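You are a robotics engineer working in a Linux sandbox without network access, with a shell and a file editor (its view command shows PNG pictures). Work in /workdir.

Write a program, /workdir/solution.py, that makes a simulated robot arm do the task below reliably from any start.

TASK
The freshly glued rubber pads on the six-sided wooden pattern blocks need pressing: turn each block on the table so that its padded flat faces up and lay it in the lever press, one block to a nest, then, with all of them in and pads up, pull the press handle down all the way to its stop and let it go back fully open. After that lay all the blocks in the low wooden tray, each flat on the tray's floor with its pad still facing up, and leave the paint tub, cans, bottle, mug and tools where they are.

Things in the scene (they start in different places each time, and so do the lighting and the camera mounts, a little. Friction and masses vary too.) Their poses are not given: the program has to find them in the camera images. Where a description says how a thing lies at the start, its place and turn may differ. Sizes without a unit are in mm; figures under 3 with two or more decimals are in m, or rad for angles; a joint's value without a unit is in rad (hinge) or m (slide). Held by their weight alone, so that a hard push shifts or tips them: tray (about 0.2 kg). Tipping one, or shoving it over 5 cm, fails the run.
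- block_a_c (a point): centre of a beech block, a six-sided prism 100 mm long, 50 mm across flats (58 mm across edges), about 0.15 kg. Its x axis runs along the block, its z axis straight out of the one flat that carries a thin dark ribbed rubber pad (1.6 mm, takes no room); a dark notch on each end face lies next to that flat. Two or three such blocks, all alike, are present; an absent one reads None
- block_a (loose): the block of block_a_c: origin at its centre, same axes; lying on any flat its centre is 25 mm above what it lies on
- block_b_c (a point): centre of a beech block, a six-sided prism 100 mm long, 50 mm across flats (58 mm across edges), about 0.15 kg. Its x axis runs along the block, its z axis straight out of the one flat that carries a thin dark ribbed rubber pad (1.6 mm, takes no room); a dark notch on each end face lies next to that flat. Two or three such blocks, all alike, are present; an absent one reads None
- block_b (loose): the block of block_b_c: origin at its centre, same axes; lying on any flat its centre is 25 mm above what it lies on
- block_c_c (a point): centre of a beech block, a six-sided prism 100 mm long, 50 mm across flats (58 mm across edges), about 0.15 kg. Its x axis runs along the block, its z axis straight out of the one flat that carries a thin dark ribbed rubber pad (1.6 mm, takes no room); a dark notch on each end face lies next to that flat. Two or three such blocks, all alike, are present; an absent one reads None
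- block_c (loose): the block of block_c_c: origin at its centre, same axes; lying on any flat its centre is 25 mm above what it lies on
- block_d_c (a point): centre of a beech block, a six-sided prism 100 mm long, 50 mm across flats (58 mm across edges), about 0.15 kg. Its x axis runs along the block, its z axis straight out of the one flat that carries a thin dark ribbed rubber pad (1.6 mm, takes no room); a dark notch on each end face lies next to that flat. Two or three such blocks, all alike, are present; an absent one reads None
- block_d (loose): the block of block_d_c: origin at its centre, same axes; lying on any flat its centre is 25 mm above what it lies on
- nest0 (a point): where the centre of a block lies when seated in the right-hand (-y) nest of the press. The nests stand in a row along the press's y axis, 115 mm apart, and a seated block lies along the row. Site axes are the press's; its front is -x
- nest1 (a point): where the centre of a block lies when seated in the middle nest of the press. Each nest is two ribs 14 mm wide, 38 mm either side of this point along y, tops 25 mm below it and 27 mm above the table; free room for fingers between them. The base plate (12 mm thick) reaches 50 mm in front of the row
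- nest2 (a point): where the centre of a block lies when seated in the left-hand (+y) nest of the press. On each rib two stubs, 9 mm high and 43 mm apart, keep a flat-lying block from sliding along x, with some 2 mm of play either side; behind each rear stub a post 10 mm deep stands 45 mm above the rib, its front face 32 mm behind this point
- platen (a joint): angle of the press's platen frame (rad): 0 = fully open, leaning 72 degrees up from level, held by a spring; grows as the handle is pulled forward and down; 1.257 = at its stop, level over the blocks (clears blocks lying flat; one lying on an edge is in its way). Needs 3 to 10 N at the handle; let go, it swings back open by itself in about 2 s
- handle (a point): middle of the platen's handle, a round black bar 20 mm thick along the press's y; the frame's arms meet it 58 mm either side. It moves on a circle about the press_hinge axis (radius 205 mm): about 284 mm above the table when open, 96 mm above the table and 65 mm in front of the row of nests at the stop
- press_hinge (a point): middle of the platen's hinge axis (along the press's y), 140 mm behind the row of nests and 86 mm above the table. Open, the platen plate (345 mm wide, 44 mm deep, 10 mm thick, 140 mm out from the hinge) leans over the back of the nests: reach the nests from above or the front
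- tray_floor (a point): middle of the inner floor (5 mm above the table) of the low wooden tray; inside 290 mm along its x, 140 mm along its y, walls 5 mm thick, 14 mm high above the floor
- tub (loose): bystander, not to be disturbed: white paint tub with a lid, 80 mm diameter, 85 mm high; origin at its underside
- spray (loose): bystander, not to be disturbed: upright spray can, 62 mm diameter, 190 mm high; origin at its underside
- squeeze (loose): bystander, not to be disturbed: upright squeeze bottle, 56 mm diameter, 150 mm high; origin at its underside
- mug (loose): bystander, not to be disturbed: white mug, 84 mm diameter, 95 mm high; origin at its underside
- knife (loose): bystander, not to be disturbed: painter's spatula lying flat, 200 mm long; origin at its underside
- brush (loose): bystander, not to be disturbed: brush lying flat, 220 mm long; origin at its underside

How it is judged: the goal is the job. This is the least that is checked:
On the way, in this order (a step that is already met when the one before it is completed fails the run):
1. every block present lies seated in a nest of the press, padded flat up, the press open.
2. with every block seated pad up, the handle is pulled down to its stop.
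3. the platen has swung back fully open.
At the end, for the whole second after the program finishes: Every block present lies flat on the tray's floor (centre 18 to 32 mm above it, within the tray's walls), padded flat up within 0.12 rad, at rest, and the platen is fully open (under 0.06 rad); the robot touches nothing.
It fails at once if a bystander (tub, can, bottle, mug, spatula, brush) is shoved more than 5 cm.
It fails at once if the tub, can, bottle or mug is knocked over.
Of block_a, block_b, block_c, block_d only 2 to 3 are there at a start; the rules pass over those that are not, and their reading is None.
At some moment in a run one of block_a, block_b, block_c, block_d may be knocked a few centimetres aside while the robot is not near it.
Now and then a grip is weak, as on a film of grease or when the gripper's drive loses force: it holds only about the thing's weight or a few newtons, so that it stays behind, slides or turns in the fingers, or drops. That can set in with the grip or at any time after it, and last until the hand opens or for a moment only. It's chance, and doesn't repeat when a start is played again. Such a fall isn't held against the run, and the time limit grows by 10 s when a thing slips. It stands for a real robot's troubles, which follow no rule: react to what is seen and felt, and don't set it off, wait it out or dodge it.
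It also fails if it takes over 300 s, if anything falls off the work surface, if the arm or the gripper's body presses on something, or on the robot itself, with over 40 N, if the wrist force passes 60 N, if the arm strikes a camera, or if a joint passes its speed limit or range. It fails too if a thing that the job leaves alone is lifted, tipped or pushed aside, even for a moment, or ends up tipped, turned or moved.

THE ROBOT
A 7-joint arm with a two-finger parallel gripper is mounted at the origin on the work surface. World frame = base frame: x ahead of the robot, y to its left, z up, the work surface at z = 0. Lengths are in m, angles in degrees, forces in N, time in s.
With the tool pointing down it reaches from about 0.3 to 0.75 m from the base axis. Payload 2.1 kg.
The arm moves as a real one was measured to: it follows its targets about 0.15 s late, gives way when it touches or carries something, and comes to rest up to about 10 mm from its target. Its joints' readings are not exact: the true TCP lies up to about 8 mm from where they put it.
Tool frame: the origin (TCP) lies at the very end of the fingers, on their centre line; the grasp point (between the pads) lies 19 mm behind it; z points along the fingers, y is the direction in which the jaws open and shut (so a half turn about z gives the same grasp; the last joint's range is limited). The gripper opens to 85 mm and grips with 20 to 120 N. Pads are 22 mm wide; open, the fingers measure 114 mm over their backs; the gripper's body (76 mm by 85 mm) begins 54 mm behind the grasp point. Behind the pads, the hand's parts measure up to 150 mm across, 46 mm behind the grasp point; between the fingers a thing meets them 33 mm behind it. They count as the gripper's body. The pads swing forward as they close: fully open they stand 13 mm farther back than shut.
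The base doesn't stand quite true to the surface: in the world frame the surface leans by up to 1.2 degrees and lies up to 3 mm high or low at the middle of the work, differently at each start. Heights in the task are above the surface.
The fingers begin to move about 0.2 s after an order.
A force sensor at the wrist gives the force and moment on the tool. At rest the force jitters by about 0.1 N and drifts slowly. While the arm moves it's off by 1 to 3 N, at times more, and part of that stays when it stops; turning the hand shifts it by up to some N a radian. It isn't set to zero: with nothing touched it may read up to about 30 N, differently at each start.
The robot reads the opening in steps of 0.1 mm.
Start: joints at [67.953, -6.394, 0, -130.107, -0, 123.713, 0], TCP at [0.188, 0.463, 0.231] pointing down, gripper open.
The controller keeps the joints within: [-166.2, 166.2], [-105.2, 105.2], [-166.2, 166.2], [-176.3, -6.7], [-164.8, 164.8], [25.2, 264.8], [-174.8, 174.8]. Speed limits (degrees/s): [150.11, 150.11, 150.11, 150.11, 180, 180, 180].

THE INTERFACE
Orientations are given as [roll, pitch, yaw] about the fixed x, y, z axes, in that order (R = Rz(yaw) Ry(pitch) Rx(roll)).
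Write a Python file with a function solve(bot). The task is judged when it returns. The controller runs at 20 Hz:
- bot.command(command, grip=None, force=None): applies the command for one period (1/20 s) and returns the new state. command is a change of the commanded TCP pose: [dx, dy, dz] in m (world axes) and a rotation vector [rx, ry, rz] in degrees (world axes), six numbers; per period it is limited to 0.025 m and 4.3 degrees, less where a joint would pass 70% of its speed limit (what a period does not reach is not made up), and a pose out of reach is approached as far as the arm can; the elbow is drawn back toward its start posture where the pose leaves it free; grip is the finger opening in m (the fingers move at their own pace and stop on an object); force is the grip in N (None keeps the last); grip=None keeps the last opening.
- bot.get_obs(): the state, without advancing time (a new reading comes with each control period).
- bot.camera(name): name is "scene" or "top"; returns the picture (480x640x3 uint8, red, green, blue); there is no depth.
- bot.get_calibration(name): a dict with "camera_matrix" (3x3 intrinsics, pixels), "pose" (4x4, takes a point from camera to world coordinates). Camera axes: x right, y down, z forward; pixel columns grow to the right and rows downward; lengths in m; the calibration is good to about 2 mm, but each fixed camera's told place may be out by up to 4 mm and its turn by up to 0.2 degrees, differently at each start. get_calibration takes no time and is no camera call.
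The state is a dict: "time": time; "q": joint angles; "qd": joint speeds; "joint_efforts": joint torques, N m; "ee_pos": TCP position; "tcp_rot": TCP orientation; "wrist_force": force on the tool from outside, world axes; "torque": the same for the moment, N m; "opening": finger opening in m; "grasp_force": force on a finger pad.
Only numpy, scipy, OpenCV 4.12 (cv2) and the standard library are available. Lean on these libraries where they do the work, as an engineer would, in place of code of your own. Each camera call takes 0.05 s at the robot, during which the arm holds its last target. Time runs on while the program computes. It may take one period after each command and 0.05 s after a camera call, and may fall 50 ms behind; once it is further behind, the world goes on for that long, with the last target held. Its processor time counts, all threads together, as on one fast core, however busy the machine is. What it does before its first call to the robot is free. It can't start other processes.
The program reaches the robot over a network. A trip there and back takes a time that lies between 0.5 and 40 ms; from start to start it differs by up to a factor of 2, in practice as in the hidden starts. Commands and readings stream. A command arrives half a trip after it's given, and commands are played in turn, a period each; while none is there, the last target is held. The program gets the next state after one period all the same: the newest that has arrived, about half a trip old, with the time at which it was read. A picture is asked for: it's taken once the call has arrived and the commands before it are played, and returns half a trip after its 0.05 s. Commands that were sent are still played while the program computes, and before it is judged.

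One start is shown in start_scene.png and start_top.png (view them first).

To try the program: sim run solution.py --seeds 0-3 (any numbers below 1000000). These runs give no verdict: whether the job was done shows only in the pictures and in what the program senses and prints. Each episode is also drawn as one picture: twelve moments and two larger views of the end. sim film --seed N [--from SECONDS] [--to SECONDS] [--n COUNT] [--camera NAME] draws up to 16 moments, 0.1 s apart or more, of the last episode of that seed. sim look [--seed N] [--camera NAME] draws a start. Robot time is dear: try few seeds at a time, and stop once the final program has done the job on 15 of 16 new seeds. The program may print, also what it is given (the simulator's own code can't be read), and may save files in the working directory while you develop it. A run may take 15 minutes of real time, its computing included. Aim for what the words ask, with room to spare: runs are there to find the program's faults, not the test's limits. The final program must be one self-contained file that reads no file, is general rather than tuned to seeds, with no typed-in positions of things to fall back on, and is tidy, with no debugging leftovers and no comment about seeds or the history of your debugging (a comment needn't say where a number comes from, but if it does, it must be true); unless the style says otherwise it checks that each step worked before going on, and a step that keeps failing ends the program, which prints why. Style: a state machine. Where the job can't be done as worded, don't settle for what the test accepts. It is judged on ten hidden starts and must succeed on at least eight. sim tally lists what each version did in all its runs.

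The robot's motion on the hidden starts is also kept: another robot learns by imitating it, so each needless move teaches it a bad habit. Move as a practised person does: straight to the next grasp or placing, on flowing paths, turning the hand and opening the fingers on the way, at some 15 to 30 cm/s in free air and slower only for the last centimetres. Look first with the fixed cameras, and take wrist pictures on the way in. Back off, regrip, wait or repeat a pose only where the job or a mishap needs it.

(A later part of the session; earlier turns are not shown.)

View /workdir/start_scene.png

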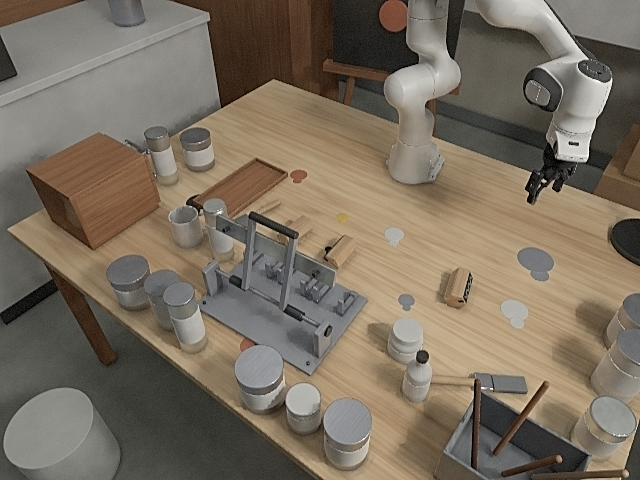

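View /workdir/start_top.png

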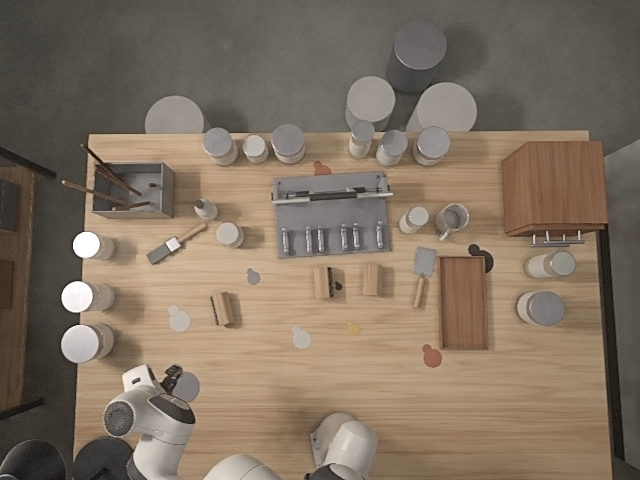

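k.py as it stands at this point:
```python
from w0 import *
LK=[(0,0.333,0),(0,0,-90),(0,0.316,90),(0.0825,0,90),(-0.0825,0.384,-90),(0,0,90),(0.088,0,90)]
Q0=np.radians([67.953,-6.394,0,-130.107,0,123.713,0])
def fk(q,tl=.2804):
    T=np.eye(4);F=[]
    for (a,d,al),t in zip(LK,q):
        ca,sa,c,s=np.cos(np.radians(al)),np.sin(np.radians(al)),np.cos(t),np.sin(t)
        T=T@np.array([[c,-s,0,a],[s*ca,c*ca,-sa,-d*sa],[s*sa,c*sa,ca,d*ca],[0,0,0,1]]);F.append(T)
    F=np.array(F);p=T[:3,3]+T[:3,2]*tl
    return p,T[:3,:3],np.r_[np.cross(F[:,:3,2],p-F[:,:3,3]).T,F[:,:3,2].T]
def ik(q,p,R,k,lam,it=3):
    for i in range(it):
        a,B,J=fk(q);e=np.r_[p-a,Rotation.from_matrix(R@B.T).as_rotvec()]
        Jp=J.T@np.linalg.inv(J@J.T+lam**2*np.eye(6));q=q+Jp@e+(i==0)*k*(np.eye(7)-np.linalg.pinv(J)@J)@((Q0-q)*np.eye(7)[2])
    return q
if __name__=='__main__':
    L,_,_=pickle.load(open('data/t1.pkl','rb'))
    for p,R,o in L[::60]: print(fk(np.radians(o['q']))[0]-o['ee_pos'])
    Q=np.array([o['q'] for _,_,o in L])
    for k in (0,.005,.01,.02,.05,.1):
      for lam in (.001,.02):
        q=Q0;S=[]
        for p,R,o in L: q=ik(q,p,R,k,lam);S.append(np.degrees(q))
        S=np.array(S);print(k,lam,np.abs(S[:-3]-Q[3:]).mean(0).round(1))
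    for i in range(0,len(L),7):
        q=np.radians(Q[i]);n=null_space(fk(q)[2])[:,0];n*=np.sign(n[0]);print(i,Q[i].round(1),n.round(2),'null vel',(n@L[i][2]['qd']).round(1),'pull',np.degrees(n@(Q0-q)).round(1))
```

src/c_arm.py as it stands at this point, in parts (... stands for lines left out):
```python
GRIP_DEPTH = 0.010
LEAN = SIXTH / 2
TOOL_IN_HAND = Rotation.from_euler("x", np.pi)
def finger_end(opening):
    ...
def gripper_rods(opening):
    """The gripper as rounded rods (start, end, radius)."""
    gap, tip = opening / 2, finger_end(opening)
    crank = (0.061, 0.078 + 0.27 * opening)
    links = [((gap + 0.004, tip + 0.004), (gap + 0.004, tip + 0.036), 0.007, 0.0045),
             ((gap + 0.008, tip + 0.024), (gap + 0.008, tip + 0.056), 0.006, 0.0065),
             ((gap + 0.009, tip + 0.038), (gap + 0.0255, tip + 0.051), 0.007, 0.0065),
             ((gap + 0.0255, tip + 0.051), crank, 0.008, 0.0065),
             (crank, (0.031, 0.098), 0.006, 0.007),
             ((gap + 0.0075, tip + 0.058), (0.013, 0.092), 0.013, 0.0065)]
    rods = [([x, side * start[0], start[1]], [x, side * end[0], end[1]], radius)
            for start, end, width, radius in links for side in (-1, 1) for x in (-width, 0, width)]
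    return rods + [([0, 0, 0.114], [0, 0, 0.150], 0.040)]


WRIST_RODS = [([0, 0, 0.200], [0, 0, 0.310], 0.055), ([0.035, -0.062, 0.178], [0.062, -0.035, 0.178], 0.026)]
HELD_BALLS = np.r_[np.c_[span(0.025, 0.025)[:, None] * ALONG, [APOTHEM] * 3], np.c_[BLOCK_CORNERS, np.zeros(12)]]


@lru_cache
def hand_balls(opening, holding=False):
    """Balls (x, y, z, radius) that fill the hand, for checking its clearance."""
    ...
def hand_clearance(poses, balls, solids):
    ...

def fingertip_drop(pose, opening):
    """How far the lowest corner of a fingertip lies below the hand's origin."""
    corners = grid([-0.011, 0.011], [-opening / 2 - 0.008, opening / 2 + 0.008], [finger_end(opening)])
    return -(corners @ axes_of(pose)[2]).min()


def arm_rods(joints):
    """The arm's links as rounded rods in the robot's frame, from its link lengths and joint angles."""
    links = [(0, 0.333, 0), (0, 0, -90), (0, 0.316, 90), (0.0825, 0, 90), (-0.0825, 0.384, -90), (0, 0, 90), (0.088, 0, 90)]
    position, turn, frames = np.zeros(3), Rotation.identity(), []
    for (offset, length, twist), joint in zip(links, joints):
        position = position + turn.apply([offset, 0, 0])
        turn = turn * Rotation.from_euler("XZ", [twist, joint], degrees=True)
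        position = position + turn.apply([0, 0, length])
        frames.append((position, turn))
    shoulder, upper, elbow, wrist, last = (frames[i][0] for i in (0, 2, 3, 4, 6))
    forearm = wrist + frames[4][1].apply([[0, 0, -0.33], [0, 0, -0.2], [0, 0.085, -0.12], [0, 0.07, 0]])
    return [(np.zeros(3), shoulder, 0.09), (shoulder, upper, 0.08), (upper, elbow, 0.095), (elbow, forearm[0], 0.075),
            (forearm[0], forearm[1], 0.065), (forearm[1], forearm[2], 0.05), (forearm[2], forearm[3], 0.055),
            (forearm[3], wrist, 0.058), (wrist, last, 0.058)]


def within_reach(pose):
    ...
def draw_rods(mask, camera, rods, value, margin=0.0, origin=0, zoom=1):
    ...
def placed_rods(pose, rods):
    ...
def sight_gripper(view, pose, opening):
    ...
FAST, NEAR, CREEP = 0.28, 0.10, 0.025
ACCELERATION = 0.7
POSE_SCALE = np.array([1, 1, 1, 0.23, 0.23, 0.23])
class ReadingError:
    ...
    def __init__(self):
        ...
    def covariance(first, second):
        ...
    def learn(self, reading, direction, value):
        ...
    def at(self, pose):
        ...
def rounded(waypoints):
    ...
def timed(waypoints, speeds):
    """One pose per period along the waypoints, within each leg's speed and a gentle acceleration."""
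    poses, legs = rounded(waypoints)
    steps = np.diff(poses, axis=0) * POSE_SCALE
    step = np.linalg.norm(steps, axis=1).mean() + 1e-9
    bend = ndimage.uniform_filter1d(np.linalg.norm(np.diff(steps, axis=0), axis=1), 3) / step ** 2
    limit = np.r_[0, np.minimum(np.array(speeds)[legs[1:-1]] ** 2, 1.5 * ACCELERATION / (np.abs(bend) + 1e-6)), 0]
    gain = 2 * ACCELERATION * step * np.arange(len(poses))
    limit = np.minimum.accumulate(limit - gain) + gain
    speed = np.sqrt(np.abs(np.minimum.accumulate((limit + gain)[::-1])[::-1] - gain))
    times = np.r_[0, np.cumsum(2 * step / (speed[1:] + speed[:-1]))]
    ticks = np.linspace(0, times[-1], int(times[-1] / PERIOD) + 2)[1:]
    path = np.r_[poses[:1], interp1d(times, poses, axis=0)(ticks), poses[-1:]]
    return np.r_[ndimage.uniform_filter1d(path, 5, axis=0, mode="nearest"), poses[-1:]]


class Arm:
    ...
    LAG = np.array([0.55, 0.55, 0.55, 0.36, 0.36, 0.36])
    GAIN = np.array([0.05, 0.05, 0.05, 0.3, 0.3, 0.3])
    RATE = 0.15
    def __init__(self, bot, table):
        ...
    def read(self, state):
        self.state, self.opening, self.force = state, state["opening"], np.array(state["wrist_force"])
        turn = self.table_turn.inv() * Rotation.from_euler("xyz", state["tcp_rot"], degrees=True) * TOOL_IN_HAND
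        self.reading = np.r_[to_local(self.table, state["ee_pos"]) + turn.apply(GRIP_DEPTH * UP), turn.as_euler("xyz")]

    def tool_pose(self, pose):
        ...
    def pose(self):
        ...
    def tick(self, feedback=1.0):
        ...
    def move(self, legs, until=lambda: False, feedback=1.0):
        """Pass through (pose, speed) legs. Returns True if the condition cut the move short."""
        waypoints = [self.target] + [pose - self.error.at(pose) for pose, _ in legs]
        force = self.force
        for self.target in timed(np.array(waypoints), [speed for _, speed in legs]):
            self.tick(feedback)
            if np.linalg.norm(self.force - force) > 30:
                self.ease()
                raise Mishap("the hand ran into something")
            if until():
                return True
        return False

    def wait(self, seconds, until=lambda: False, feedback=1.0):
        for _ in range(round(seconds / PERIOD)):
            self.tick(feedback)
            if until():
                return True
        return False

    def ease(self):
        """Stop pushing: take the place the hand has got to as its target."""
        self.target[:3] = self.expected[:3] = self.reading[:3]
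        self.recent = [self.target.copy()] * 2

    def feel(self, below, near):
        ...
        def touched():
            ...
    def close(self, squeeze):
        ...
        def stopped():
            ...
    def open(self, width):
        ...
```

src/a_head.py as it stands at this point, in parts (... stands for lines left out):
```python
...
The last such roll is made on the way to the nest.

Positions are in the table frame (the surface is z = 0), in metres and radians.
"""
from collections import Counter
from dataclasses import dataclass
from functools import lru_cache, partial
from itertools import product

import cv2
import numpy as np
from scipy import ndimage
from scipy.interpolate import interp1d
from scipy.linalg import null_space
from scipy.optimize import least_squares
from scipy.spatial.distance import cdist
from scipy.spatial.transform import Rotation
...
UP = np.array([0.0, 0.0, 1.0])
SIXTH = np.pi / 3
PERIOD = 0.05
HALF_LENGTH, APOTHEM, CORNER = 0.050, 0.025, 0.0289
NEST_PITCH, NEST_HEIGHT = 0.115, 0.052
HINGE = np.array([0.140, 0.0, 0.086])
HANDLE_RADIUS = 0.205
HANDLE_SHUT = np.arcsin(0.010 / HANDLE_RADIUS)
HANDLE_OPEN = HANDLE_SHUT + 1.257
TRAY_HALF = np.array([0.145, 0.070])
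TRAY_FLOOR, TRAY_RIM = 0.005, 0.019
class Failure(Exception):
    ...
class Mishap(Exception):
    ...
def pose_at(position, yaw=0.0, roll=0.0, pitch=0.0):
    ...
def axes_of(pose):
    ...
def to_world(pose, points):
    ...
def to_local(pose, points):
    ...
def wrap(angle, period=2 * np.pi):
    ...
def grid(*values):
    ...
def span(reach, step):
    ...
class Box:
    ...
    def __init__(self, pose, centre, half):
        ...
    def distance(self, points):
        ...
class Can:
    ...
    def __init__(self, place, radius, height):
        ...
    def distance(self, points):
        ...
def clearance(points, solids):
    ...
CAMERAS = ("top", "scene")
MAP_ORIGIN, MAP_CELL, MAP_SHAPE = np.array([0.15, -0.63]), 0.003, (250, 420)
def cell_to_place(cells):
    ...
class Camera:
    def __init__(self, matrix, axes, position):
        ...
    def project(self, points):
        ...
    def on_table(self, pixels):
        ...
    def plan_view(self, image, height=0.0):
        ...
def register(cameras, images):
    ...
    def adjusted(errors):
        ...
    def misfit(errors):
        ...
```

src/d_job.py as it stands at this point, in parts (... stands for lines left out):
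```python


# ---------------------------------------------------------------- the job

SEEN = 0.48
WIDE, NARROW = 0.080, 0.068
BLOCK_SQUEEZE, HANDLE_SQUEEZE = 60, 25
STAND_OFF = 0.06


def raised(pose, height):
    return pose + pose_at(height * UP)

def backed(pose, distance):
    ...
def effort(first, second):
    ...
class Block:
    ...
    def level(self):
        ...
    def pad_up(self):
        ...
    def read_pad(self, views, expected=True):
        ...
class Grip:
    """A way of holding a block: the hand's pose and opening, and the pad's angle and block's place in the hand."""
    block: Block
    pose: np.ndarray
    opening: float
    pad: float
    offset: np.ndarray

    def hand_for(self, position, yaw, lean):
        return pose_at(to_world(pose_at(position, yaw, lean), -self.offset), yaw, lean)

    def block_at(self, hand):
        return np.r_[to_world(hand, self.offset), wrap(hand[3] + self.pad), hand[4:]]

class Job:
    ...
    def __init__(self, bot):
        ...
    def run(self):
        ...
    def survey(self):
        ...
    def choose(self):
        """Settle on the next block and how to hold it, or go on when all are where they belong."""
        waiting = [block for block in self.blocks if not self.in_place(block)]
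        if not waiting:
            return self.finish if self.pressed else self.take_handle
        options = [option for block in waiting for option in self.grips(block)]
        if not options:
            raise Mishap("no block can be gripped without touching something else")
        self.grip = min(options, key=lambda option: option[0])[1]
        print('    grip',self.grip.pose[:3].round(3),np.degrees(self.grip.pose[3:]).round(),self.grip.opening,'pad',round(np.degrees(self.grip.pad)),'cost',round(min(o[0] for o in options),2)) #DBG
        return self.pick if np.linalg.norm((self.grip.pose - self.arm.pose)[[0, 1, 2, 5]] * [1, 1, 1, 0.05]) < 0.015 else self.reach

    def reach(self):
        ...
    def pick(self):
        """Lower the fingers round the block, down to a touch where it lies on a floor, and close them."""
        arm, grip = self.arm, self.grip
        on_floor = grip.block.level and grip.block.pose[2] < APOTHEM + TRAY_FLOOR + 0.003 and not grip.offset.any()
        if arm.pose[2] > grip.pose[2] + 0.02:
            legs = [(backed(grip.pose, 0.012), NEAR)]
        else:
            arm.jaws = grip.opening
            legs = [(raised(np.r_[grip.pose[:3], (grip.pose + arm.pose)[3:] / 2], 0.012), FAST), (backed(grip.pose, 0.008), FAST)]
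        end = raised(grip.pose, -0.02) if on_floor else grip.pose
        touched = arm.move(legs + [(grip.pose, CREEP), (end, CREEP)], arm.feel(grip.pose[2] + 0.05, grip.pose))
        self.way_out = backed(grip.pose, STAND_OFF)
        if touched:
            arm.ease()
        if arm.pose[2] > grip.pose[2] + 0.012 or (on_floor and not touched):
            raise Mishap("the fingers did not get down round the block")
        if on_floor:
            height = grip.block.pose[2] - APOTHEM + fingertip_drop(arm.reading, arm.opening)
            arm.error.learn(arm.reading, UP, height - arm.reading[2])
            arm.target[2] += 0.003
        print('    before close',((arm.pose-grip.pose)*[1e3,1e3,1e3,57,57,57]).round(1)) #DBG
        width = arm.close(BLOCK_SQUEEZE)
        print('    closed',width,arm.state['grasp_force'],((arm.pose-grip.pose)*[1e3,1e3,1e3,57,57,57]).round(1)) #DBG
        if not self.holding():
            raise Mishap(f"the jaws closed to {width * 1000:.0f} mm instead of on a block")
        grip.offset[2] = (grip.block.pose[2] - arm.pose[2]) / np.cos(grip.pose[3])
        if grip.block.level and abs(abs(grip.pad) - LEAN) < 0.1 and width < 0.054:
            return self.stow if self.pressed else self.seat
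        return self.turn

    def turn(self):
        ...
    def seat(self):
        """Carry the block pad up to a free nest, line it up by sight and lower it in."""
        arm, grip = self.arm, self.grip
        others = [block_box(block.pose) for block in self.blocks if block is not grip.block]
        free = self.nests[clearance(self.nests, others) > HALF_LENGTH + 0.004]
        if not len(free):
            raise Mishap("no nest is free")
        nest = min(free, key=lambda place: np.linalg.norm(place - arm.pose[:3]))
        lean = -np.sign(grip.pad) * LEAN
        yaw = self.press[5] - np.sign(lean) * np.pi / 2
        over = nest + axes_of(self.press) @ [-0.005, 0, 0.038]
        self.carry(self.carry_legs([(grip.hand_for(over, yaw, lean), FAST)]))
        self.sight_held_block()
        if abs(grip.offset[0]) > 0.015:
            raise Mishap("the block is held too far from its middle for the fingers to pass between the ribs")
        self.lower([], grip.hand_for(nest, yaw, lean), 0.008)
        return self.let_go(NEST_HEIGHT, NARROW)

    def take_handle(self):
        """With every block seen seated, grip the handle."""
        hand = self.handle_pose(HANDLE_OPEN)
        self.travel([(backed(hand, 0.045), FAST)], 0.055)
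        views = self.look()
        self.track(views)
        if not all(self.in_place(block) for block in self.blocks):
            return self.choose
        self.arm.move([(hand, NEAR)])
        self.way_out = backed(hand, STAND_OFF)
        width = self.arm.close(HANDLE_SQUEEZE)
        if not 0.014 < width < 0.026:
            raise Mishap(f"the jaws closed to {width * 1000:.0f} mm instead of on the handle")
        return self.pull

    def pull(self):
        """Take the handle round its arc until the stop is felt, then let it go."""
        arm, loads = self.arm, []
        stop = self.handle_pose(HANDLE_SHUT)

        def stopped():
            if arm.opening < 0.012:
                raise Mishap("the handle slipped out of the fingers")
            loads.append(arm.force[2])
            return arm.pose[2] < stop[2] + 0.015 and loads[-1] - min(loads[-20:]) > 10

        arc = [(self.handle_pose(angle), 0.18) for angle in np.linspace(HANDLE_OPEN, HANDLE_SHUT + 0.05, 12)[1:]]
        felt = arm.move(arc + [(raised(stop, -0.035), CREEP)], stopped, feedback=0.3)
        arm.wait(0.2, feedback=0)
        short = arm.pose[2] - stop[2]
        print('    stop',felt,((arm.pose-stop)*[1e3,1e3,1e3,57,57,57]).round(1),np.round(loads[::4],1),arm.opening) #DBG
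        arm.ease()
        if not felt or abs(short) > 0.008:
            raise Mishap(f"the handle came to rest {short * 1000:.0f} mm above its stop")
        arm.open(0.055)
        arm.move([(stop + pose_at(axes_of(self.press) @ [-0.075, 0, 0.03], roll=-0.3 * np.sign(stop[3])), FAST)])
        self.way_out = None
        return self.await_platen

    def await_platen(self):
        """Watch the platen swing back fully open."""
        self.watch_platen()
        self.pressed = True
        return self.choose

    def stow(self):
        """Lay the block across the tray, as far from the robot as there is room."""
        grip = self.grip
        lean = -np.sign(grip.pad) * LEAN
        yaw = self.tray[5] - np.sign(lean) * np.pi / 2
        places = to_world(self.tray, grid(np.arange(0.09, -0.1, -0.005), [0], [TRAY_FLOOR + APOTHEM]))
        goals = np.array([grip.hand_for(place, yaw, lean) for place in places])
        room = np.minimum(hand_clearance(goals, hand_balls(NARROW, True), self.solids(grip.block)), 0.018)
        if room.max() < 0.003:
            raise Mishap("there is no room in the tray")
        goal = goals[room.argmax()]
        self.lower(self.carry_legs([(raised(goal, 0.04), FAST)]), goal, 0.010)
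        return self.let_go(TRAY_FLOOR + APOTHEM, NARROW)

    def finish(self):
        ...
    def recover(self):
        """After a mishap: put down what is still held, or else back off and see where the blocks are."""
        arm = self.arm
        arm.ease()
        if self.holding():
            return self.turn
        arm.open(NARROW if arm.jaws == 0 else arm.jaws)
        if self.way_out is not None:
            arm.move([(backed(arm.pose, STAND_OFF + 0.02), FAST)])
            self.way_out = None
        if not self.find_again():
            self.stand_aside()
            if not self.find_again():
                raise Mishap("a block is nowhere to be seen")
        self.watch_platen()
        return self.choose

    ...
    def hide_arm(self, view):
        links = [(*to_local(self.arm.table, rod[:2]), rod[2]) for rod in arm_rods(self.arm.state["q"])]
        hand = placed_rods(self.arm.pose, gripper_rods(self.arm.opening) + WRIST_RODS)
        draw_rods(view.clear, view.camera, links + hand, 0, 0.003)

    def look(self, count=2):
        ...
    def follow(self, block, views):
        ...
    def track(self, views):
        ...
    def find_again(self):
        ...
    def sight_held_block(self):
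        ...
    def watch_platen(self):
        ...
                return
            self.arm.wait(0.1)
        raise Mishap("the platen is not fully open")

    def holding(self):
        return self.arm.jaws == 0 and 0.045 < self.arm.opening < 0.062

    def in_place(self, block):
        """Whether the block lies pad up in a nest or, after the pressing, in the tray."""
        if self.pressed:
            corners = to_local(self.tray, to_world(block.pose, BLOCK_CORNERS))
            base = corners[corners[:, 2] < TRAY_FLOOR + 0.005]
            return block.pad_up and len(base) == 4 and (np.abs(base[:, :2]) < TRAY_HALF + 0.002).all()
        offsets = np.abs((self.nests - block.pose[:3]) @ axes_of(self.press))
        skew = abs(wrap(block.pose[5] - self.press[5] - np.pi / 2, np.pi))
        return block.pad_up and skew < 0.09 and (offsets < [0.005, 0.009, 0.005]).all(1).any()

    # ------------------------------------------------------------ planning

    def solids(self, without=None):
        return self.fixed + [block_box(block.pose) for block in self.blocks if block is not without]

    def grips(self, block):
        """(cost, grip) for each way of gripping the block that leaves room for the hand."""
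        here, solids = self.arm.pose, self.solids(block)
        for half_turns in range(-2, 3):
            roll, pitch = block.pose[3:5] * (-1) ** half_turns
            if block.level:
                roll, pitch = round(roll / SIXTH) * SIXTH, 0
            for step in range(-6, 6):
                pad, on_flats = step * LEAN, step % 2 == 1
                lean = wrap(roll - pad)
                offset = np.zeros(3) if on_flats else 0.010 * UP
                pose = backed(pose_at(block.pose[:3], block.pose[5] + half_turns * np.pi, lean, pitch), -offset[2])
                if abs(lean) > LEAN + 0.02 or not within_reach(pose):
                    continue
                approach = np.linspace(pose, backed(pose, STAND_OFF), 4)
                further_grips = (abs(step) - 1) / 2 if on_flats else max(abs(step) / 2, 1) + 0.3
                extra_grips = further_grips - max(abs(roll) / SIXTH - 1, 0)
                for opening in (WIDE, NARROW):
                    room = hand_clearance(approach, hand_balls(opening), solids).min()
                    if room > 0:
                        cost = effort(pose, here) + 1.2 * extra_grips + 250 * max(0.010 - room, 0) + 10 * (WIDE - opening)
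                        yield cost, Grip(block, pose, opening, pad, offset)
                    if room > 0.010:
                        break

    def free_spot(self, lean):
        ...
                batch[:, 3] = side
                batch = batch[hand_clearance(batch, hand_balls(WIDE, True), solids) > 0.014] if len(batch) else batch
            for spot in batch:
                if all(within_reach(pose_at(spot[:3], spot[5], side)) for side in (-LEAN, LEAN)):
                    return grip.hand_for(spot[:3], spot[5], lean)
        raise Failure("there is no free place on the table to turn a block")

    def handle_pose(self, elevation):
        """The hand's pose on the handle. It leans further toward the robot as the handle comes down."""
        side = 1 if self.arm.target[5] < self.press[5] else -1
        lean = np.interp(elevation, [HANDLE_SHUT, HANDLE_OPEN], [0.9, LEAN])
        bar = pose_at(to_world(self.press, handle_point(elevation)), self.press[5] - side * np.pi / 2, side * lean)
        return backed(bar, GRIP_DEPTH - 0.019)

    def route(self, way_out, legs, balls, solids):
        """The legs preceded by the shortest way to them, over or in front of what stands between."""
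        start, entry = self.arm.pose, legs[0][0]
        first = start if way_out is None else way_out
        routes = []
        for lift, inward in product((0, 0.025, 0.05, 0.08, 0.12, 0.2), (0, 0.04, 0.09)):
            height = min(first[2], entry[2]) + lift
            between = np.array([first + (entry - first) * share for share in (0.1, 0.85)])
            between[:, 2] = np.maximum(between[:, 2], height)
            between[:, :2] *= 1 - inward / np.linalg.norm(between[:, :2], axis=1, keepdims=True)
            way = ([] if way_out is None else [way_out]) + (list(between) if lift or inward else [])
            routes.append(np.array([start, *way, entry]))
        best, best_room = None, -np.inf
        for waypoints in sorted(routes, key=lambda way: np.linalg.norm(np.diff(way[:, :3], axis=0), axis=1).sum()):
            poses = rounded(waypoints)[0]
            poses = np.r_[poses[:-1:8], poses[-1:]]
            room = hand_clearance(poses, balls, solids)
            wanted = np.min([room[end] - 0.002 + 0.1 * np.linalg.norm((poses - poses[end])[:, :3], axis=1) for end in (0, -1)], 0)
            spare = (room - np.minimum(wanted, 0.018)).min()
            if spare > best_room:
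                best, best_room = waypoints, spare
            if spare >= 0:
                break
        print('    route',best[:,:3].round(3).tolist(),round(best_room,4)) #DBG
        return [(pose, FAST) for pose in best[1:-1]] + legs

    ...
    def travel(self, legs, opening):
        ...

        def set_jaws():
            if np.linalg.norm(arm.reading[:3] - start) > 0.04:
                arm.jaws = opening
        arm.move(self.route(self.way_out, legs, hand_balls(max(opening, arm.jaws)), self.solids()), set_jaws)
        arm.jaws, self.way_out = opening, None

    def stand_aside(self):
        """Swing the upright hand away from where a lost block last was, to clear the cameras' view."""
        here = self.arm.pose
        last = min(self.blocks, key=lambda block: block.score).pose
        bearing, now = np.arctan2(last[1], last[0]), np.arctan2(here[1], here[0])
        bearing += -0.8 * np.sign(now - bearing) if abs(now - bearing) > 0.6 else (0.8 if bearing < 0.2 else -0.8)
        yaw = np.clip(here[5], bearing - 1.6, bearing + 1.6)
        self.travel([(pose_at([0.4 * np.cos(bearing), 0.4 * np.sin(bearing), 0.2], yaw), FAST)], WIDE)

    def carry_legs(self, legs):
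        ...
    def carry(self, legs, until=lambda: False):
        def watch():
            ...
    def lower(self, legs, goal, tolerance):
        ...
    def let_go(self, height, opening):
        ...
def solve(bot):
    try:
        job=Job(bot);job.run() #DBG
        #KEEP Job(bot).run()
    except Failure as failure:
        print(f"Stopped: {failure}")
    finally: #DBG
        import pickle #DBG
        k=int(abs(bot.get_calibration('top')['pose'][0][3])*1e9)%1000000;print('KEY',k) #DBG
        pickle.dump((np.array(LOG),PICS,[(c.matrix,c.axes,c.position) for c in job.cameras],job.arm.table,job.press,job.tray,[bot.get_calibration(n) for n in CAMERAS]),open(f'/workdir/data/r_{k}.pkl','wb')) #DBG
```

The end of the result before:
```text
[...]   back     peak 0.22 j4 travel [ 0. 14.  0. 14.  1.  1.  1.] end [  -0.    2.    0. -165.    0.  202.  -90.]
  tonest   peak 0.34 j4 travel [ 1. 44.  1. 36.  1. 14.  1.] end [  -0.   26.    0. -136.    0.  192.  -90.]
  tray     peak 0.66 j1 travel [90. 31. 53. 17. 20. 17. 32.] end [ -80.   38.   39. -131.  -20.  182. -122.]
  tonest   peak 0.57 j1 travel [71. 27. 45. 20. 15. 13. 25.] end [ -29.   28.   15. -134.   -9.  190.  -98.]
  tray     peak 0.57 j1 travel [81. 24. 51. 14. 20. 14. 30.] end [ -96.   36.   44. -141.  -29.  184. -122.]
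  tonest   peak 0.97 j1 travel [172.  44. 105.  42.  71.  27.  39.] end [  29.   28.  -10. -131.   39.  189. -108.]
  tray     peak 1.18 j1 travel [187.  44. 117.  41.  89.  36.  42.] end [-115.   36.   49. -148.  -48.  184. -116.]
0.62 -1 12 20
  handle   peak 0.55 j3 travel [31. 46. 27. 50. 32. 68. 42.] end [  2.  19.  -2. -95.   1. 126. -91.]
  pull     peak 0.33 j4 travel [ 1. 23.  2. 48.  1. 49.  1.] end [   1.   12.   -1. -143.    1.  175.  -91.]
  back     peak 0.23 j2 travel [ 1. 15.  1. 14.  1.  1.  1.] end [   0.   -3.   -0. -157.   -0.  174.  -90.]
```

```bash
cd /workdir; cat > ed.py <<'E'
def sub(f,*pairs):
    p=f'src/{f}.py';s=open(p).read()
    for a,b in zip(pairs[::2],pairs[1::2]):
        if isinstance(a,tuple):
            i=s.index(a[0]);j=s.index(a[1],i);s=s[:i]+b+s[j:]
        else:
            assert s.count(a)==1,(s.count(a),a);s=s.replace(a,b)
    open(p,'w').write(s)
E
python3 - <<'E'
from ed import sub
sub('c_arm',("def arm_rods","    return [(np.zeros(3), shoulder"),'''# Offset, length and twist (degrees) before each joint, and the tool's length beyond the last one.
LINKS = [(0, 0.333, 0), (0, 0, -90), (0, 0.316, 90), (0.0825, 0, 90), (-0.0825, 0.384, -90), (0, 0, 90), (0.088, 0, 90)]
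TOOL_LENGTH = 0.2804
JOINT_SPEEDS = np.radians([150, 150, 150, 150, 180, 180, 180])


def joint_frames(joints):
    offset, length, twist = np.array(LINKS).T
    ct, st, c, s, zero = np.cos(np.radians(twist)), np.sin(np.radians(twist)), np.cos(joints), np.sin(joints), 0 * twist
    steps = np.array([[c, -s, zero, offset], [s * ct, c * ct, -st, -length * st],
                      [s * st, c * st, ct, length * ct], [zero, zero, zero, zero + 1]])
    return np.array(list(accumulate(steps.transpose(2, 0, 1), np.matmul)))


def joint_path(joints, poses):
    """Roughly the joint angles that the controller will pass through, which draws the third joint toward zero."""
    turns = Rotation.from_euler("xyz", poses[:, 3:])
    path = [joints]
    for change in np.c_[np.diff(poses[:, :3], axis=0), (turns[1:] * turns[:-1].inv()).as_rotvec()]:
        frames = joint_frames(path[-1])
        axes, origins = frames[:, :3, 2], frames[:, :3, 3]
        jacobian = np.c_[np.cross(axes, origins[-1] + axes[-1] * (TOOL_LENGTH - GRIP_DEPTH) - origins), axes].T
        drawn = -np.eye(7)[2] * path[-1] * np.linalg.norm(change * POSE_SCALE) / FAST
        effort = np.linalg.solve(jacobian @ jacobian.T + 1e-5 * np.eye(6), change - jacobian @ drawn)
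        path.append(path[-1] + drawn + jacobian.T @ effort)
    return np.array(path)


def arm_rods(joints):
    """The arm's links as rounded rods in the robot's frame."""
    frames = joint_frames(joints)
    shoulder, upper, elbow, wrist, last = frames[[0, 2, 3, 4, 6], :3, 3]
    forearm = wrist + [[0, 0, -0.33], [0, 0, -0.2], [0, 0.085, -0.12], [0, 0.07, 0]] @ frames[4, :3, :3].T
''',
("def timed","    times = np.r_"),'''def joint_pace(joints, poses):
    """The fastest speed at each of the evenly spaced poses that keeps the joints well below their limits."""
    picks = np.linspace(0, len(poses) - 1, len(poses) // 8 + 2).round().astype(int)
    lengths = np.linalg.norm(np.diff(poses[picks], axis=0) * POSE_SCALE, axis=1)
    seconds = np.abs(np.diff(joint_path(joints, poses[picks]), axis=0) / (0.5 * JOINT_SPEEDS)).max(1)
    pace = ndimage.minimum_filter1d((lengths + 1e-4) / (seconds + 1e-6), 3)
    return np.interp(np.arange(len(poses)), (picks[1:] + picks[:-1]) / 2, pace)


def timed(waypoints, speeds, joints):
    """One pose per period along the waypoints, within each leg's speed, easing off gently toward slow legs."""
    poses, legs = rounded(waypoints)
    steps = np.diff(poses, axis=0) * POSE_SCALE
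    step = np.linalg.norm(steps, axis=1).mean() + 1e-9
    bend = np.abs(ndimage.uniform_filter1d(np.linalg.norm(np.diff(steps, axis=0), axis=1), 3)) / step ** 2
    speed = np.minimum(np.array(speeds)[legs], joint_pace(joints, poses))
    speed = np.r_[0, np.minimum(speed[1:-1], np.sqrt(ACCELERATION / (bend + 1e-6))), 0]
    for i in range(1, len(speed)):
        speed[i] = min(speed[i], np.sqrt(speed[i - 1] ** 2 + 2 * ACCELERATION * step))
    for i in range(len(speed) - 1, 0, -1):
        braking = min(ACCELERATION, 0.1 + 3 * speed[i])
        speed[i - 1] = min(speed[i - 1], np.sqrt(speed[i] ** 2 + 2 * braking * step))
''',
"[speed for _, speed in legs]):","[speed for _, speed in legs], self.joints):",
'''        turn = self.table_turn.inv() * Rot''','''        self.joints = np.radians(state["q"])
        turn = self.table_turn.inv() * Rot''',
'''            if until():
                return True
        return False

    def wait''','''            if until():
                return True
            if feedback == 1 and self.stray() > 0.014 and self.wait(1.0, lambda: self.stray() < 0.008 or until()) and until():
                return True
        return False

    def stray(self):
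        return np.linalg.norm((self.expected - self.reading)[:3])

    def wait''',
"([0, 0, 0.200], [0, 0, 0.310], 0.055), ([0.035, -0.062, 0.178], [0.062, -0.035, 0.178], 0.026)","([0, 0, 0.205], [0, 0, 0.320], 0.052), ([0.035, -0.062, 0.188], [0.062, -0.035, 0.188], 0.026)",
"[0, 0, 0.150], 0.040","[0, 0, 0.160], 0.040")
sub('a_head',"import product","import accumulate, product")
sub('d_job','arm_rods(self.arm.state["q"])','arm_rods(self.arm.joints)',
"BLOCK_SQUEEZE, HANDLE_SQUEEZE = 60, 25","SQUEEZE = 50","arm.close(BLOCK_SQUEEZE)","arm.close(SQUEEZE)",
'''        if grip.block.level and abs(abs(grip.pad) - LEAN) < 0.1 and width < 0.054:
            return self.stow if self.pressed else self.seat
        return self.turn
''','''        if not grip.block.level or abs(grip.pad) > 1.5 * LEAN or not self.held_as_gripped():
            return self.turn
        if self.pressed:
            return self.stow
        return self.seat if grip.on_flats else self.turn
''',
'''    def hand_for(self''','''    @property
    def on_flats(self):
        return round(self.pad / LEAN) % 2 == 1

    def hand_for(self''',
"and not grip.offset.any()","and grip.on_flats",
'''    def in_place(self''','''    def held_as_gripped(self):
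        """Whether the jaws' width fits the grip: across flats or across edges."""
        return self.grip.on_flats == (self.arm.opening < 0.053)

    def in_place(self''',
("    def take_handle","    def stow"),'''    def take_handle(self):
        """With every block seen seated, grip the handle."""
        hand = self.handle_pose(HANDLE_OPEN)
        self.travel([(backed(hand, 0.045), FAST)], 0.05)
        self.track(self.look())
        if not all(self.in_place(block) for block in self.blocks):
            return self.choose
        self.arm.move([(hand, NEAR)])
        self.way_out = backed(hand, STAND_OFF)
        width = self.arm.close(SQUEEZE)
        print('    handle',width,((self.arm.pose-hand)*[1e3,1e3,1e3,57,57,57]).round(1)) #DBG
        if not self.holding_handle():
            raise Mishap(f"the jaws closed to {width * 1000:.0f} mm instead of on the handle")
        return self.pull

    def pull(self):
        """Take the handle round its arc until the stop is felt at the height where it should be."""
        arm, loads = self.arm, []
        stop = self.handle_pose(HANDLE_SHUT)

        def stopped():
            if not self.holding_handle():
                raise Mishap("the handle slipped out of the fingers")
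            loads.append(arm.force[2])
            return arm.pose[2] < stop[2] + 0.015 and loads[-1] - np.median(loads[-30:]) > 9

        felt = arm.move(self.arc(HANDLE_OPEN, HANDLE_SHUT + 0.04) + [(raised(stop, -0.03), CREEP)], stopped, feedback=0.4)
        arm.wait(0.2, feedback=0)
        short = arm.pose[2] - stop[2]
        print('    stop',felt,((arm.pose-stop)*[1e3,1e3,1e3,57,57,57]).round(1),np.round(loads[::4],1),arm.opening) #DBG
        arm.ease()
        if not felt or abs(short) > 0.008:
            raise Mishap(f"the stop was not felt where it should be (the hand ended {short * 1000:+.0f} mm from there)")
        return self.let_open

    def let_open(self):
        """Let the spring take the handle back up, and see the platen fully open."""
        self.return_handle()
        self.pressed = True
        self.watch_platen()
        return self.choose

''',
'''        lean = -np.sign(grip.pad) * LEAN
        yaw = self.tray[5] - np.sign(lean) * np.pi / 2
''','''        lean = -grip.pad
        yaw = self.tray[5] + np.pi / 2 * np.sign(grip.pad or self.arm.pose[5] - self.tray[5])
''',
'''        arm.open(NARROW if arm.jaws == 0 else arm.jaws)
''','''        if self.holding_handle():
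            self.return_handle()
        if arm.jaws == 0:
            arm.open(NARROW)
''',
'''    def held_as_gripped''','''    def holding_handle(self):
        return self.arm.jaws == 0 and 0.014 < self.arm.opening < 0.028 and self.arm.pose[2] > 0.06

    def held_as_gripped''',
'''else max(abs(step) / 2, 1) + 0.3
''','''else max(abs(step) / 2, 1) + 0.3
                if self.pressed and step == 0:
                    further_grips = -0.7
''',
'''cost = effort(pose, here) + 1.2''','''cost = effort(pose, here) + 0.3 * (not self.around(pose)) + 1.2''',
"self.pick if np.linalg.norm((self.grip.pose - self.arm.pose)[[0, 1, 2, 5]] * [1, 1, 1, 0.05]) < 0.015 else","self.pick if self.around(self.grip.pose) else",
'''    def solids(self''','''    def around(self, pose):
        """Whether the fingers are already on either side of the block that a grip at this pose would take."""
        return np.linalg.norm((pose - self.arm.pose)[[0, 1, 2, 5]] * [1, 1, 0.6, 0.05]) < 0.015

    def solids(self''',
("    def handle_pose","    def route"),'''    def handle_pose(self, elevation):
        """The hand's pose on the handle, turned so that the lump on the wrist faces away from the platen."""
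        lean = np.interp(elevation, [HANDLE_SHUT, HANDLE_OPEN], [0.22, 0.05])
        bar = pose_at(to_world(self.press, handle_point(elevation)), self.press[5] - np.pi / 2, lean)
        return backed(bar, GRIP_DEPTH - 0.016)

    def arc(self, start, end):
        return [(self.handle_pose(elevation), 0.2) for elevation in np.linspace(start, end, 12)[1:]]

''',
("        routes = []","        best, best_room"),'''        direct = [start] if way_out is None else [start, way_out]
        routes = [np.array([*direct, entry])]
        for lift, inward, shares in product((0.02, 0.045, 0.07, 0.1, 0.14, 0.2), (0, 0.05, 0.1), ((0.15, 0.8), (0.02, 0.98))):
            between = first + np.outer(shares, entry - first)
            between[:, 2] = np.maximum(between[:, 2], min(first[2], entry[2]) + lift)
            between[:, :2] *= 1 - inward / np.linalg.norm(between[:, :2], axis=1, keepdims=True)
            routes.append(np.array([*direct, *between, entry]))
''',
'''            if spare > best_room:''','''            if spare > best_room and np.abs(joint_path(self.arm.joints, poses)[:, 2]).max() > 1.3:
                spare = min(spare, 0) - 0.008  # the elbow would swing over
            if spare > best_room:''',
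'''    def stand_aside''','''    def return_handle(self):
        arm = self.arm
        reach = to_local(self.press, arm.pose[:3]) - HINGE
        arm.move(self.arc(np.arctan2(reach[2], -reach[0]), HANDLE_OPEN - 0.03), feedback=0.4)
        arm.open(0.045)
        self.way_out = backed(arm.pose, STAND_OFF)

    def stand_aside''',
"    try:\n        job=Job","    k=int(abs(bot.get_calibration('top')['pose'][0][3])*1e9)%1000000;print('KEY',k) #DBG\n    try:\n        job=Job",
"        k=int(abs(bot.get_calibration('top')['pose'][0][3])*1e9)%1000000;print('KEY',k) #DBG\n        pickle","        pickle","[bot.get_calibration(n) for n in CAMERAS])","0)")
E
cat > mock.py <<'E'
from k import *
import io,contextlib,re
from multiprocessing import Pool
class Bot:
    def __init__(s,seed): s.d=load(seed);s.q=Q0;s.H=[Q0]*3;s.t=0;s.op=.085;s.lost=0;s.w=.05
    def camera(s,n): return s.d[n][0]
    def get_calibration(s,n): return s.d[n+'_cal']
    def get_obs(s):
        q=(s.H[-3]+s.H[-4 if len(s.H)>3 else -3])/2;p,R,_=fk(q);return dict(time=s.t,q=np.degrees(q),ee_pos=p,tcp_rot=Rotation.from_matrix(R).as_euler('xyz',degrees=True),wrist_force=np.zeros(3),opening=s.op,grasp_force=0)
    def command(s,c,g,f):
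        p,R,_=fk(s.q);q=ik(s.q,p+c[:3],Rotation.from_rotvec(c[3:],degrees=True).as_matrix()@R,.05,.005,2)
        k=max(1,(abs(q-s.q)*20/JOINT_SPEEDS).max()/.7);s.lost+=np.linalg.norm(c[:3])*(1-1/k);s.q=s.q+(q-s.q)/k;s.H.append(s.q);s.t+=.05;s.op=g if g else s.w;return s.get_obs()
class J(Job):
    def look(s,count=2): s.arm.wait(.25);return []
    def track(s,v): pass
    def sight_held_block(s): s.arm.wait(.25)
    def watch_platen(s): pass
    def pick(s):
        s.bot.w=.05 if s.grip.on_flats else .057
        s.arm.feel=lambda b,n:(lambda:s.arm.pose[2]<n[2]-.002 and effort(s.arm.pose,n)<.02);s.arm.error.learn=lambda *a:0
        return super().pick()
    def take_handle(s): s.bot.w=.02;return super().take_handle()
    def pull(s): s.arm.move(s.arc(HANDLE_OPEN,HANDLE_SHUT));s.arm.wait(.8);return s.let_open
def one(seed):
    b=Bot(seed);o=io.StringIO();LOG.clear()
    with contextlib.redirect_stdout(o):
        try:J(b).run()
        except Failure as e:print('FAIL',e)
    t=o.getvalue();open(f'data/mock{seed}.txt','w').write(t);H=np.degrees(b.H)
    pads=[abs(int(x)) for x in re.findall(r"block \[.*?\] \[ *(-?\d+)",t)];need=sum(max(p//60,1)+1 for p in pads)
    R=[(eval(a),float(c)) for a,c in re.findall(r"route (\[.*\]) (\S+)",t)]
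    hi=max(max(p[2] for p in r)-max(r[0][2],r[-1][2]) for r,_ in R)
    return f"{seed:2d} {t.splitlines()[0].split('press')[0][:24]:24s} t={b.t:.0f} extra={t.count(' pick ')-need} cost={max(map(float,re.findall(r'cost (\S+)',t))):.1f} spare={min(c for _,c in R)*1e3:.0f} hi={hi:.2f} lost={b.lost*1e3:.0f} q3={abs(H[:,2]).max():.0f} q4={H[:,3].min():.0f} q5={abs(H[:,4]).max():.0f} q7={abs(H[:,6]).max():.0f} {t.splitlines()[-1][:30] if 'Done' not in t else ''}"
if __name__=='__main__': print('\n'.join(Pool(4).map(one,range(80))))
E
time OMP_NUM_THREADS=1 python3 mock.py
```

```text
 0 [0.85, 0.77, 0.11, -0.09 t=278 extra=0 cost=0.8 spare=-8 hi=0.06 lost=57 q3=86 q4=-159 q5=254 q7=296 
 1 [0.77, 0.71]             t=298 extra=-1 cost=0.7 spare=-8 hi=0.07 lost=89 q3=89 q4=-161 q5=258 q7=296 FAIL time is up
 2 [0.79, 0.79, 0.59, 0.08, t=292 extra=-2 cost=0.8 spare=-8 hi=0.06 lost=103 q3=89 q4=-157 q5=213 q7=292 FAIL time is up
 3 [0.85, 0.71, -0.13]      t=54 extra=0 cost=0.8 spare=-1 hi=0.07 lost=0 q3=48 q4=-148 q5=36 q7=103 
 4 [0.87, 0.86, 0.77]       t=299 extra=-1 cost=2.1 spare=-8 hi=0.17 lost=168 q3=107 q4=-151 q5=195 q7=145 FAIL time is up
 5 [0.83, 0.69, 0.27, 0.07] t=288 extra=0 cost=0.8 spare=-8 hi=0.06 lost=129 q3=91 q4=-156 q5=259 q7=301 
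 6 [0.71, 0.61, 0.6, 0.27]  t=97 extra=5 cost=1.0 spare=-1 hi=0.17 lost=0 q3=82 q4=-155 q5=74 q7=167 FAIL stow keeps failing: there
 7 [0.83, 0.73, 0.23, 0.16] t=52 extra=0 cost=0.8 spare=-1 hi=0.06 lost=0 q3=48 q4=-144 q5=51 q7=149 
 8 [0.83, 0.67]             t=48 extra=0 cost=0.8 spare=-1 hi=0.06 lost=0 q3=41 q4=-152 q5=82 q7=111 
 9 [0.89, 0.72, 0.16]       t=53 extra=0 cost=0.8 spare=-1 hi=0.06 lost=0 q3=18 q4=-149 q5=59 q7=100 
10 [0.81, 0.79, 0.67, 0.02] t=91 extra=5 cost=0.8 spare=-1 hi=0.06 lost=0 q3=36 q4=-144 q5=68 q7=117 FAIL stow keeps failing: there
11 [0.85, 0.78]             t=61 extra=0 cost=0.7 spare=-1 hi=0.06 lost=0 q3=104 q4=-156 q5=74 q7=111 
12 [0.89, 0.72, 0.07]       t=60 extra=0 cost=0.7 spare=-1 hi=0.06 lost=5 q3=42 q4=-153 q5=73 q7=104 
13 [0.82, 0.69, -0.07]      t=54 extra=0 cost=0.8 spare=-1 hi=0.06 lost=0 q3=49 q4=-150 q5=65 q7=109 
14 [0.73, 0.67, 0.61, 0.22] t=100 extra=5 cost=0.7 spare=-1 hi=0.06 lost=0 q3=31 q4=-154 q5=84 q7=222 FAIL stow keeps failing: there
15 [0.75, 0.65, 0.57, -0.11 t=97 extra=5 cost=0.7 spare=-1 hi=0.06 lost=0 q3=106 q4=-161 q5=91 q7=237 FAIL stow keeps failing: there
16 [0.85, 0.73, 0.7, 0.16,  t=92 extra=5 cost=0.8 spare=-1 hi=0.06 lost=0 q3=117 q4=-153 q5=117 q7=122 FAIL stow keeps failing: there
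17 [0.84, 0.8, 0.73, 0.28,  t=97 extra=5 cost=0.9 spare=-1 hi=0.18 lost=0 q3=41 q4=-148 q5=71 q7=167 FAIL stow keeps failing: there
18 [0.8, 0.68, 0.55, 0.27,  t=229 extra=5 cost=0.7 spare=-8 hi=0.07 lost=37 q3=87 q4=-153 q5=181 q7=301 FAIL stow keeps failing: there
19 [0.84, 0.79, -0.12]      t=47 extra=0 cost=0.8 spare=-1 hi=0.06 lost=0 q3=57 q4=-142 q5=83 q7=106 
20 [0.73, 0.69]             t=63 extra=0 cost=0.8 spare=-1 hi=0.06 lost=0 q3=104 q4=-156 q5=75 q7=110 
21 [0.9, 0.7, -0.04]        t=292 extra=-1 cost=0.8 spare=-8 hi=0.06 lost=126 q3=88 q4=-156 q5=260 q7=305 FAIL time is up
22 [0.76, 0.64, 0.62, 0.36] t=96 extra=5 cost=0.8 spare=-8 hi=0.17 lost=4 q3=105 q4=-157 q5=94 q7=105 FAIL stow keeps failing: there
23 [0.88, 0.7]              t=108 extra=0 cost=0.8 spare=0 hi=0.06 lost=16 q3=87 q4=-162 q5=213 q7=125 
24 [0.79, 0.67, 0.24]       t=52 extra=0 cost=0.9 spare=-1 hi=0.06 lost=0 q3=38 q4=-149 q5=64 q7=96 
25 [0.88, 0.7, 0.13, 0.13]  t=65 extra=0 cost=0.8 spare=-8 hi=0.06 lost=1 q3=79 q4=-159 q5=81 q7=226 
26 [0.84, 0.67, 0.3]        t=58 extra=0 cost=0.9 spare=-1 hi=0.07 lost=0 q3=62 q4=-151 q5=61 q7=102 
27 [0.84, 0.8, 0.72, -0.13] t=291 extra=-2 cost=0.8 spare=2 hi=0.04 lost=131 q3=78 q4=-157 q5=263 q7=223 FAIL time is up
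28 [0.74, 0.64]             t=225 extra=0 cost=0.8 spare=-8 hi=0.06 lost=33 q3=89 q4=-160 q5=258 q7=303 
29 [0.79, 0.73, 0.67]       t=80 extra=5 cost=0.8 spare=-8 hi=0.06 lost=0 q3=88 q4=-158 q5=97 q7=119 FAIL stow keeps failing: there
30 [0.83, 0.7, 0.63, 0.31,  t=92 extra=5 cost=0.9 spare=-1 hi=0.18 lost=0 q3=63 q4=-148 q5=92 q7=106 FAIL stow keeps failing: there
31 [0.86, 0.67, 0.28, 0.06] t=53 extra=0 cost=0.9 spare=-1 hi=0.07 lost=0 q3=62 q4=-153 q5=57 q7=108 
32 [0.84, 0.66, 0.21]       t=58 extra=1 cost=2.0 spare=-1 hi=0.06 lost=0 q3=63 q4=-145 q5=57 q7=127 
33 [0.86, 0.78, 0.22]       t=61 extra=0 cost=0.9 spare=-1 hi=0.07 lost=10 q3=106 q4=-156 q5=60 q7=100 
34 [0.73, 0.71, 0.65]       t=81 extra=5 cost=0.8 spare=-1 hi=0.07 lost=0 q3=41 q4=-147 q5=82 q7=110 FAIL stow keeps failing: there
35 [0.63, 0.62, 0.12]       t=62 extra=1 cost=2.0 spare=-8 hi=0.06 lost=0 q3=120 q4=-161 q5=77 q7=103 
36 [0.84, 0.65, 0.3, 0.12,  t=63 extra=0 cost=0.8 spare=-8 hi=0.06 lost=0 q3=89 q4=-161 q5=101 q7=137 
37 [0.73, 0.64, 0.12, 0.08] t=54 extra=0 cost=0.7 spare=-1 hi=0.06 lost=0 q3=32 q4=-150 q5=66 q7=104 
38 [0.78, 0.71, -0.09]      t=68 extra=0 cost=0.8 spare=-1 hi=0.06 lost=1 q3=105 q4=-157 q5=91 q7=108 
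39 [0.74, 0.65, 0.65, 0.32] t=290 extra=-2 cost=0.8 spare=-8 hi=0.06 lost=111 q3=87 q4=-170 q5=259 q7=297 FAIL time is up
40 [0.79, 0.55, 0.23, 0.13, t=64 extra=0 cost=0.8 spare=-8 hi=0.06 lost=5 q3=88 q4=-158 q5=73 q7=130 
41 [0.81, 0.76, 0.7, 0.32]  t=83 extra=5 cost=0.8 spare=-1 hi=0.11 lost=0 q3=50 q4=-154 q5=79 q7=160 FAIL stow keeps failing: there
42 [0.85, 0.77, 0.34, 0.08] t=331 extra=-1 cost=0.7 spare=-8 hi=0.07 lost=92 q3=92 q4=-160 q5=263 q7=299 FAIL time is up
43 [0.82, 0.76, 0.21, 0.19, t=50 extra=0 cost=0.8 spare=-6 hi=0.06 lost=0 q3=73 q4=-151 q5=104 q7=106 
44 [0.83, 0.64, 0.18]       t=63 extra=0 cost=0.7 spare=-1 hi=0.06 lost=8 q3=111 q4=-156 q5=88 q7=122 
45 [0.75, 0.74, 0.62, 0.1]  t=298 extra=-2 cost=0.8 spare=-8 hi=0.06 lost=133 q3=91 q4=-157 q5=207 q7=268 FAIL time is up
46 [0.83, 0.81, 0.63, 0.03] t=90 extra=5 cost=0.8 spare=-1 hi=0.06 lost=12 q3=110 q4=-157 q5=84 q7=126 FAIL stow keeps failing: there
47 [0.81, 0.81, 0.28, 0.05] t=235 extra=0 cost=0.8 spare=-8 hi=0.06 lost=102 q3=89 q4=-146 q5=191 q7=288 
48 [0.7, 0.62, 0.55]        t=83 extra=5 cost=0.8 spare=-1 hi=0.06 lost=0 q3=60 q4=-161 q5=78 q7=124 FAIL stow keeps failing: there
49 [0.79, 0.67, 0.15]       t=64 extra=0 cost=0.7 spare=-1 hi=0.06 lost=0 q3=60 q4=-154 q5=82 q7=231 
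50 [0.76, 0.71, -0.11]      t=63 extra=0 cost=0.8 spare=-1 hi=0.07 lost=0 q3=35 q4=-152 q5=89 q7=103 
51 [0.87, 0.77, 0.66]       t=89 extra=5 cost=0.8 spare=-8 hi=0.06 lost=11 q3=80 q4=-156 q5=112 q7=122 FAIL stow keeps failing: there
52 [0.84, 0.7, -0.0]        t=54 extra=0 cost=0.8 spare=-1 hi=0.06 lost=0 q3=44 q4=-150 q5=69 q7=173 
53 [0.83, 0.69, 0.67, 0.11] t=95 extra=5 cost=0.8 spare=-8 hi=0.07 lost=0 q3=92 q4=-153 q5=103 q7=220 FAIL stow keeps failing: there
54 [0.79, 0.72, 0.21]       t=68 extra=0 cost=0.8 spare=-1 hi=0.06 lost=0 q3=81 q4=-154 q5=73 q7=122 
55 [0.8, 0.67, 0.58]        t=97 extra=5 cost=0.8 spare=-8 hi=0.18 lost=1 q3=87 q4=-159 q5=107 q7=149 FAIL stow keeps failing: there
56 [0.88, 0.73, 0.11]       t=60 extra=0 cost=0.8 spare=-1 hi=0.06 lost=0 q3=25 q4=-155 q5=99 q7=111 
57 [0.85, 0.74, 0.72, 0.06] t=223 extra=5 cost=0.7 spare=-1 hi=0.07 lost=27 q3=85 q4=-162 q5=204 q7=294 FAIL stow keeps failing: there
58 [0.8, 0.66, 0.28, 0.16]  t=53 extra=0 cost=0.8 spare=-1 hi=0.18 lost=0 q3=32 q4=-146 q5=72 q7=110 
59 [0.84, 0.76, 0.61]       t=92 extra=5 cost=0.8 spare=-1 hi=0.18 lost=0 q3=62 q4=-149 q5=77 q7=116 FAIL stow keeps failing: there
60 [0.74, 0.65, 0.23]       t=48 extra=0 cost=0.8 spare=-1 hi=0.06 lost=0 q3=38 q4=-150 q5=80 q7=114 
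61 [0.82, 0.8, 0.71]        t=82 extra=5 cost=0.9 spare=-1 hi=0.07 lost=0 q3=64 q4=-151 q5=105 q7=109 FAIL stow keeps failing: there
62 [0.81, 0.75, 0.5, 0.32,  t=91 extra=5 cost=0.8 spare=-1 hi=0.07 lost=1 q3=115 q4=-159 q5=123 q7=229 FAIL stow keeps failing: there
63 [0.83, 0.71, 0.32, 0.21] t=55 extra=0 cost=0.8 spare=-8 hi=0.06 lost=0 q3=106 q4=-148 q5=47 q7=112 
64 [0.87, 0.57, 0.14]       t=63 extra=0 cost=0.8 spare=-1 hi=0.07 lost=0 q3=107 q4=-155 q5=83 q7=100 
65 [0.73, 0.73]             t=63 extra=0 cost=0.8 spare=-1 hi=0.06 lost=0 q3=35 q4=-150 q5=67 q7=105 
66 [0.88, 0.78, 0.7]        t=82 extra=5 cost=0.7 spare=-8 hi=0.06 lost=0 q3=87 q4=-159 q5=98 q7=136 FAIL stow keeps failing: there
67 [0.81, 0.78, 0.76]       t=256 extra=5 cost=0.8 spare=-1 hi=0.11 lost=35 q3=86 q4=-160 q5=203 q7=292 FAIL stow keeps failing: there
68 [0.87, 0.65, 0.31, 0.26, t=316 extra=-1 cost=0.8 spare=-8 hi=0.06 lost=47 q3=84 q4=-152 q5=255 q7=303 FAIL time is up
69 [0.79, 0.43, 0.19]       t=248 extra=0 cost=0.7 spare=-8 hi=0.06 lost=53 q3=87 q4=-157 q5=256 q7=297 
70 [0.88, 0.6, 0.53]        t=232 extra=5 cost=0.8 spare=-8 hi=0.07 lost=11 q3=89 q4=-175 q5=223 q7=301 FAIL stow keeps failing: there
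71 [0.71, 0.64, 0.15, -0.05 t=83 extra=0 cost=0.8 spare=-1 hi=0.06 lost=1 q3=108 q4=-157 q5=91 q7=112 
72 [0.77, 0.64, 0.64, 0.05] t=94 extra=5 cost=0.8 spare=-1 hi=0.07 lost=0 q3=61 q4=-155 q5=110 q7=178 FAIL stow keeps failing: there
73 [0.85, 0.79, 0.21]       t=69 extra=0 cost=0.7 spare=-8 hi=0.06 lost=0 q3=105 q4=-162 q5=96 q7=240 
74 [0.89, 0.67, 0.17]       t=61 extra=0 cost=0.7 spare=-1 hi=0.06 lost=0 q3=78 q4=-154 q5=70 q7=115 
75 [0.86, 0.7, 0.23]        t=54 extra=0 cost=0.8 spare=-1 hi=0.06 lost=0 q3=48 q4=-143 q5=53 q7=111 
76 [0.73, 0.68]             t=69 extra=0 cost=0.7 spare=-1 hi=0.06 lost=0 q3=110 q4=-152 q5=100 q7=107 
77 [0.85, 0.81, 0.3, 0.15]  t=47 extra=0 cost=0.9 spare=-1 hi=0.07 lost=0 q3=54 q4=-148 q5=63 q7=96 
78 [0.83, 0.76, 0.72, 0.29, t=92 extra=5 cost=0.8 spare=-1 hi=0.07 lost=0 q3=18 q4=-150 q5=79 q7=102 FAIL stow keeps failing: there
79 [0.79, 0.77, 0.66, 0.21, t=297 extra=0 cost=0.7 spare=-8 hi=0.18 lost=124 q3=91 q4=-156 q5=253 q7=304 FAIL time is up

real	1m12.850s
user	4m20.988s
sys	0m1.968s
```

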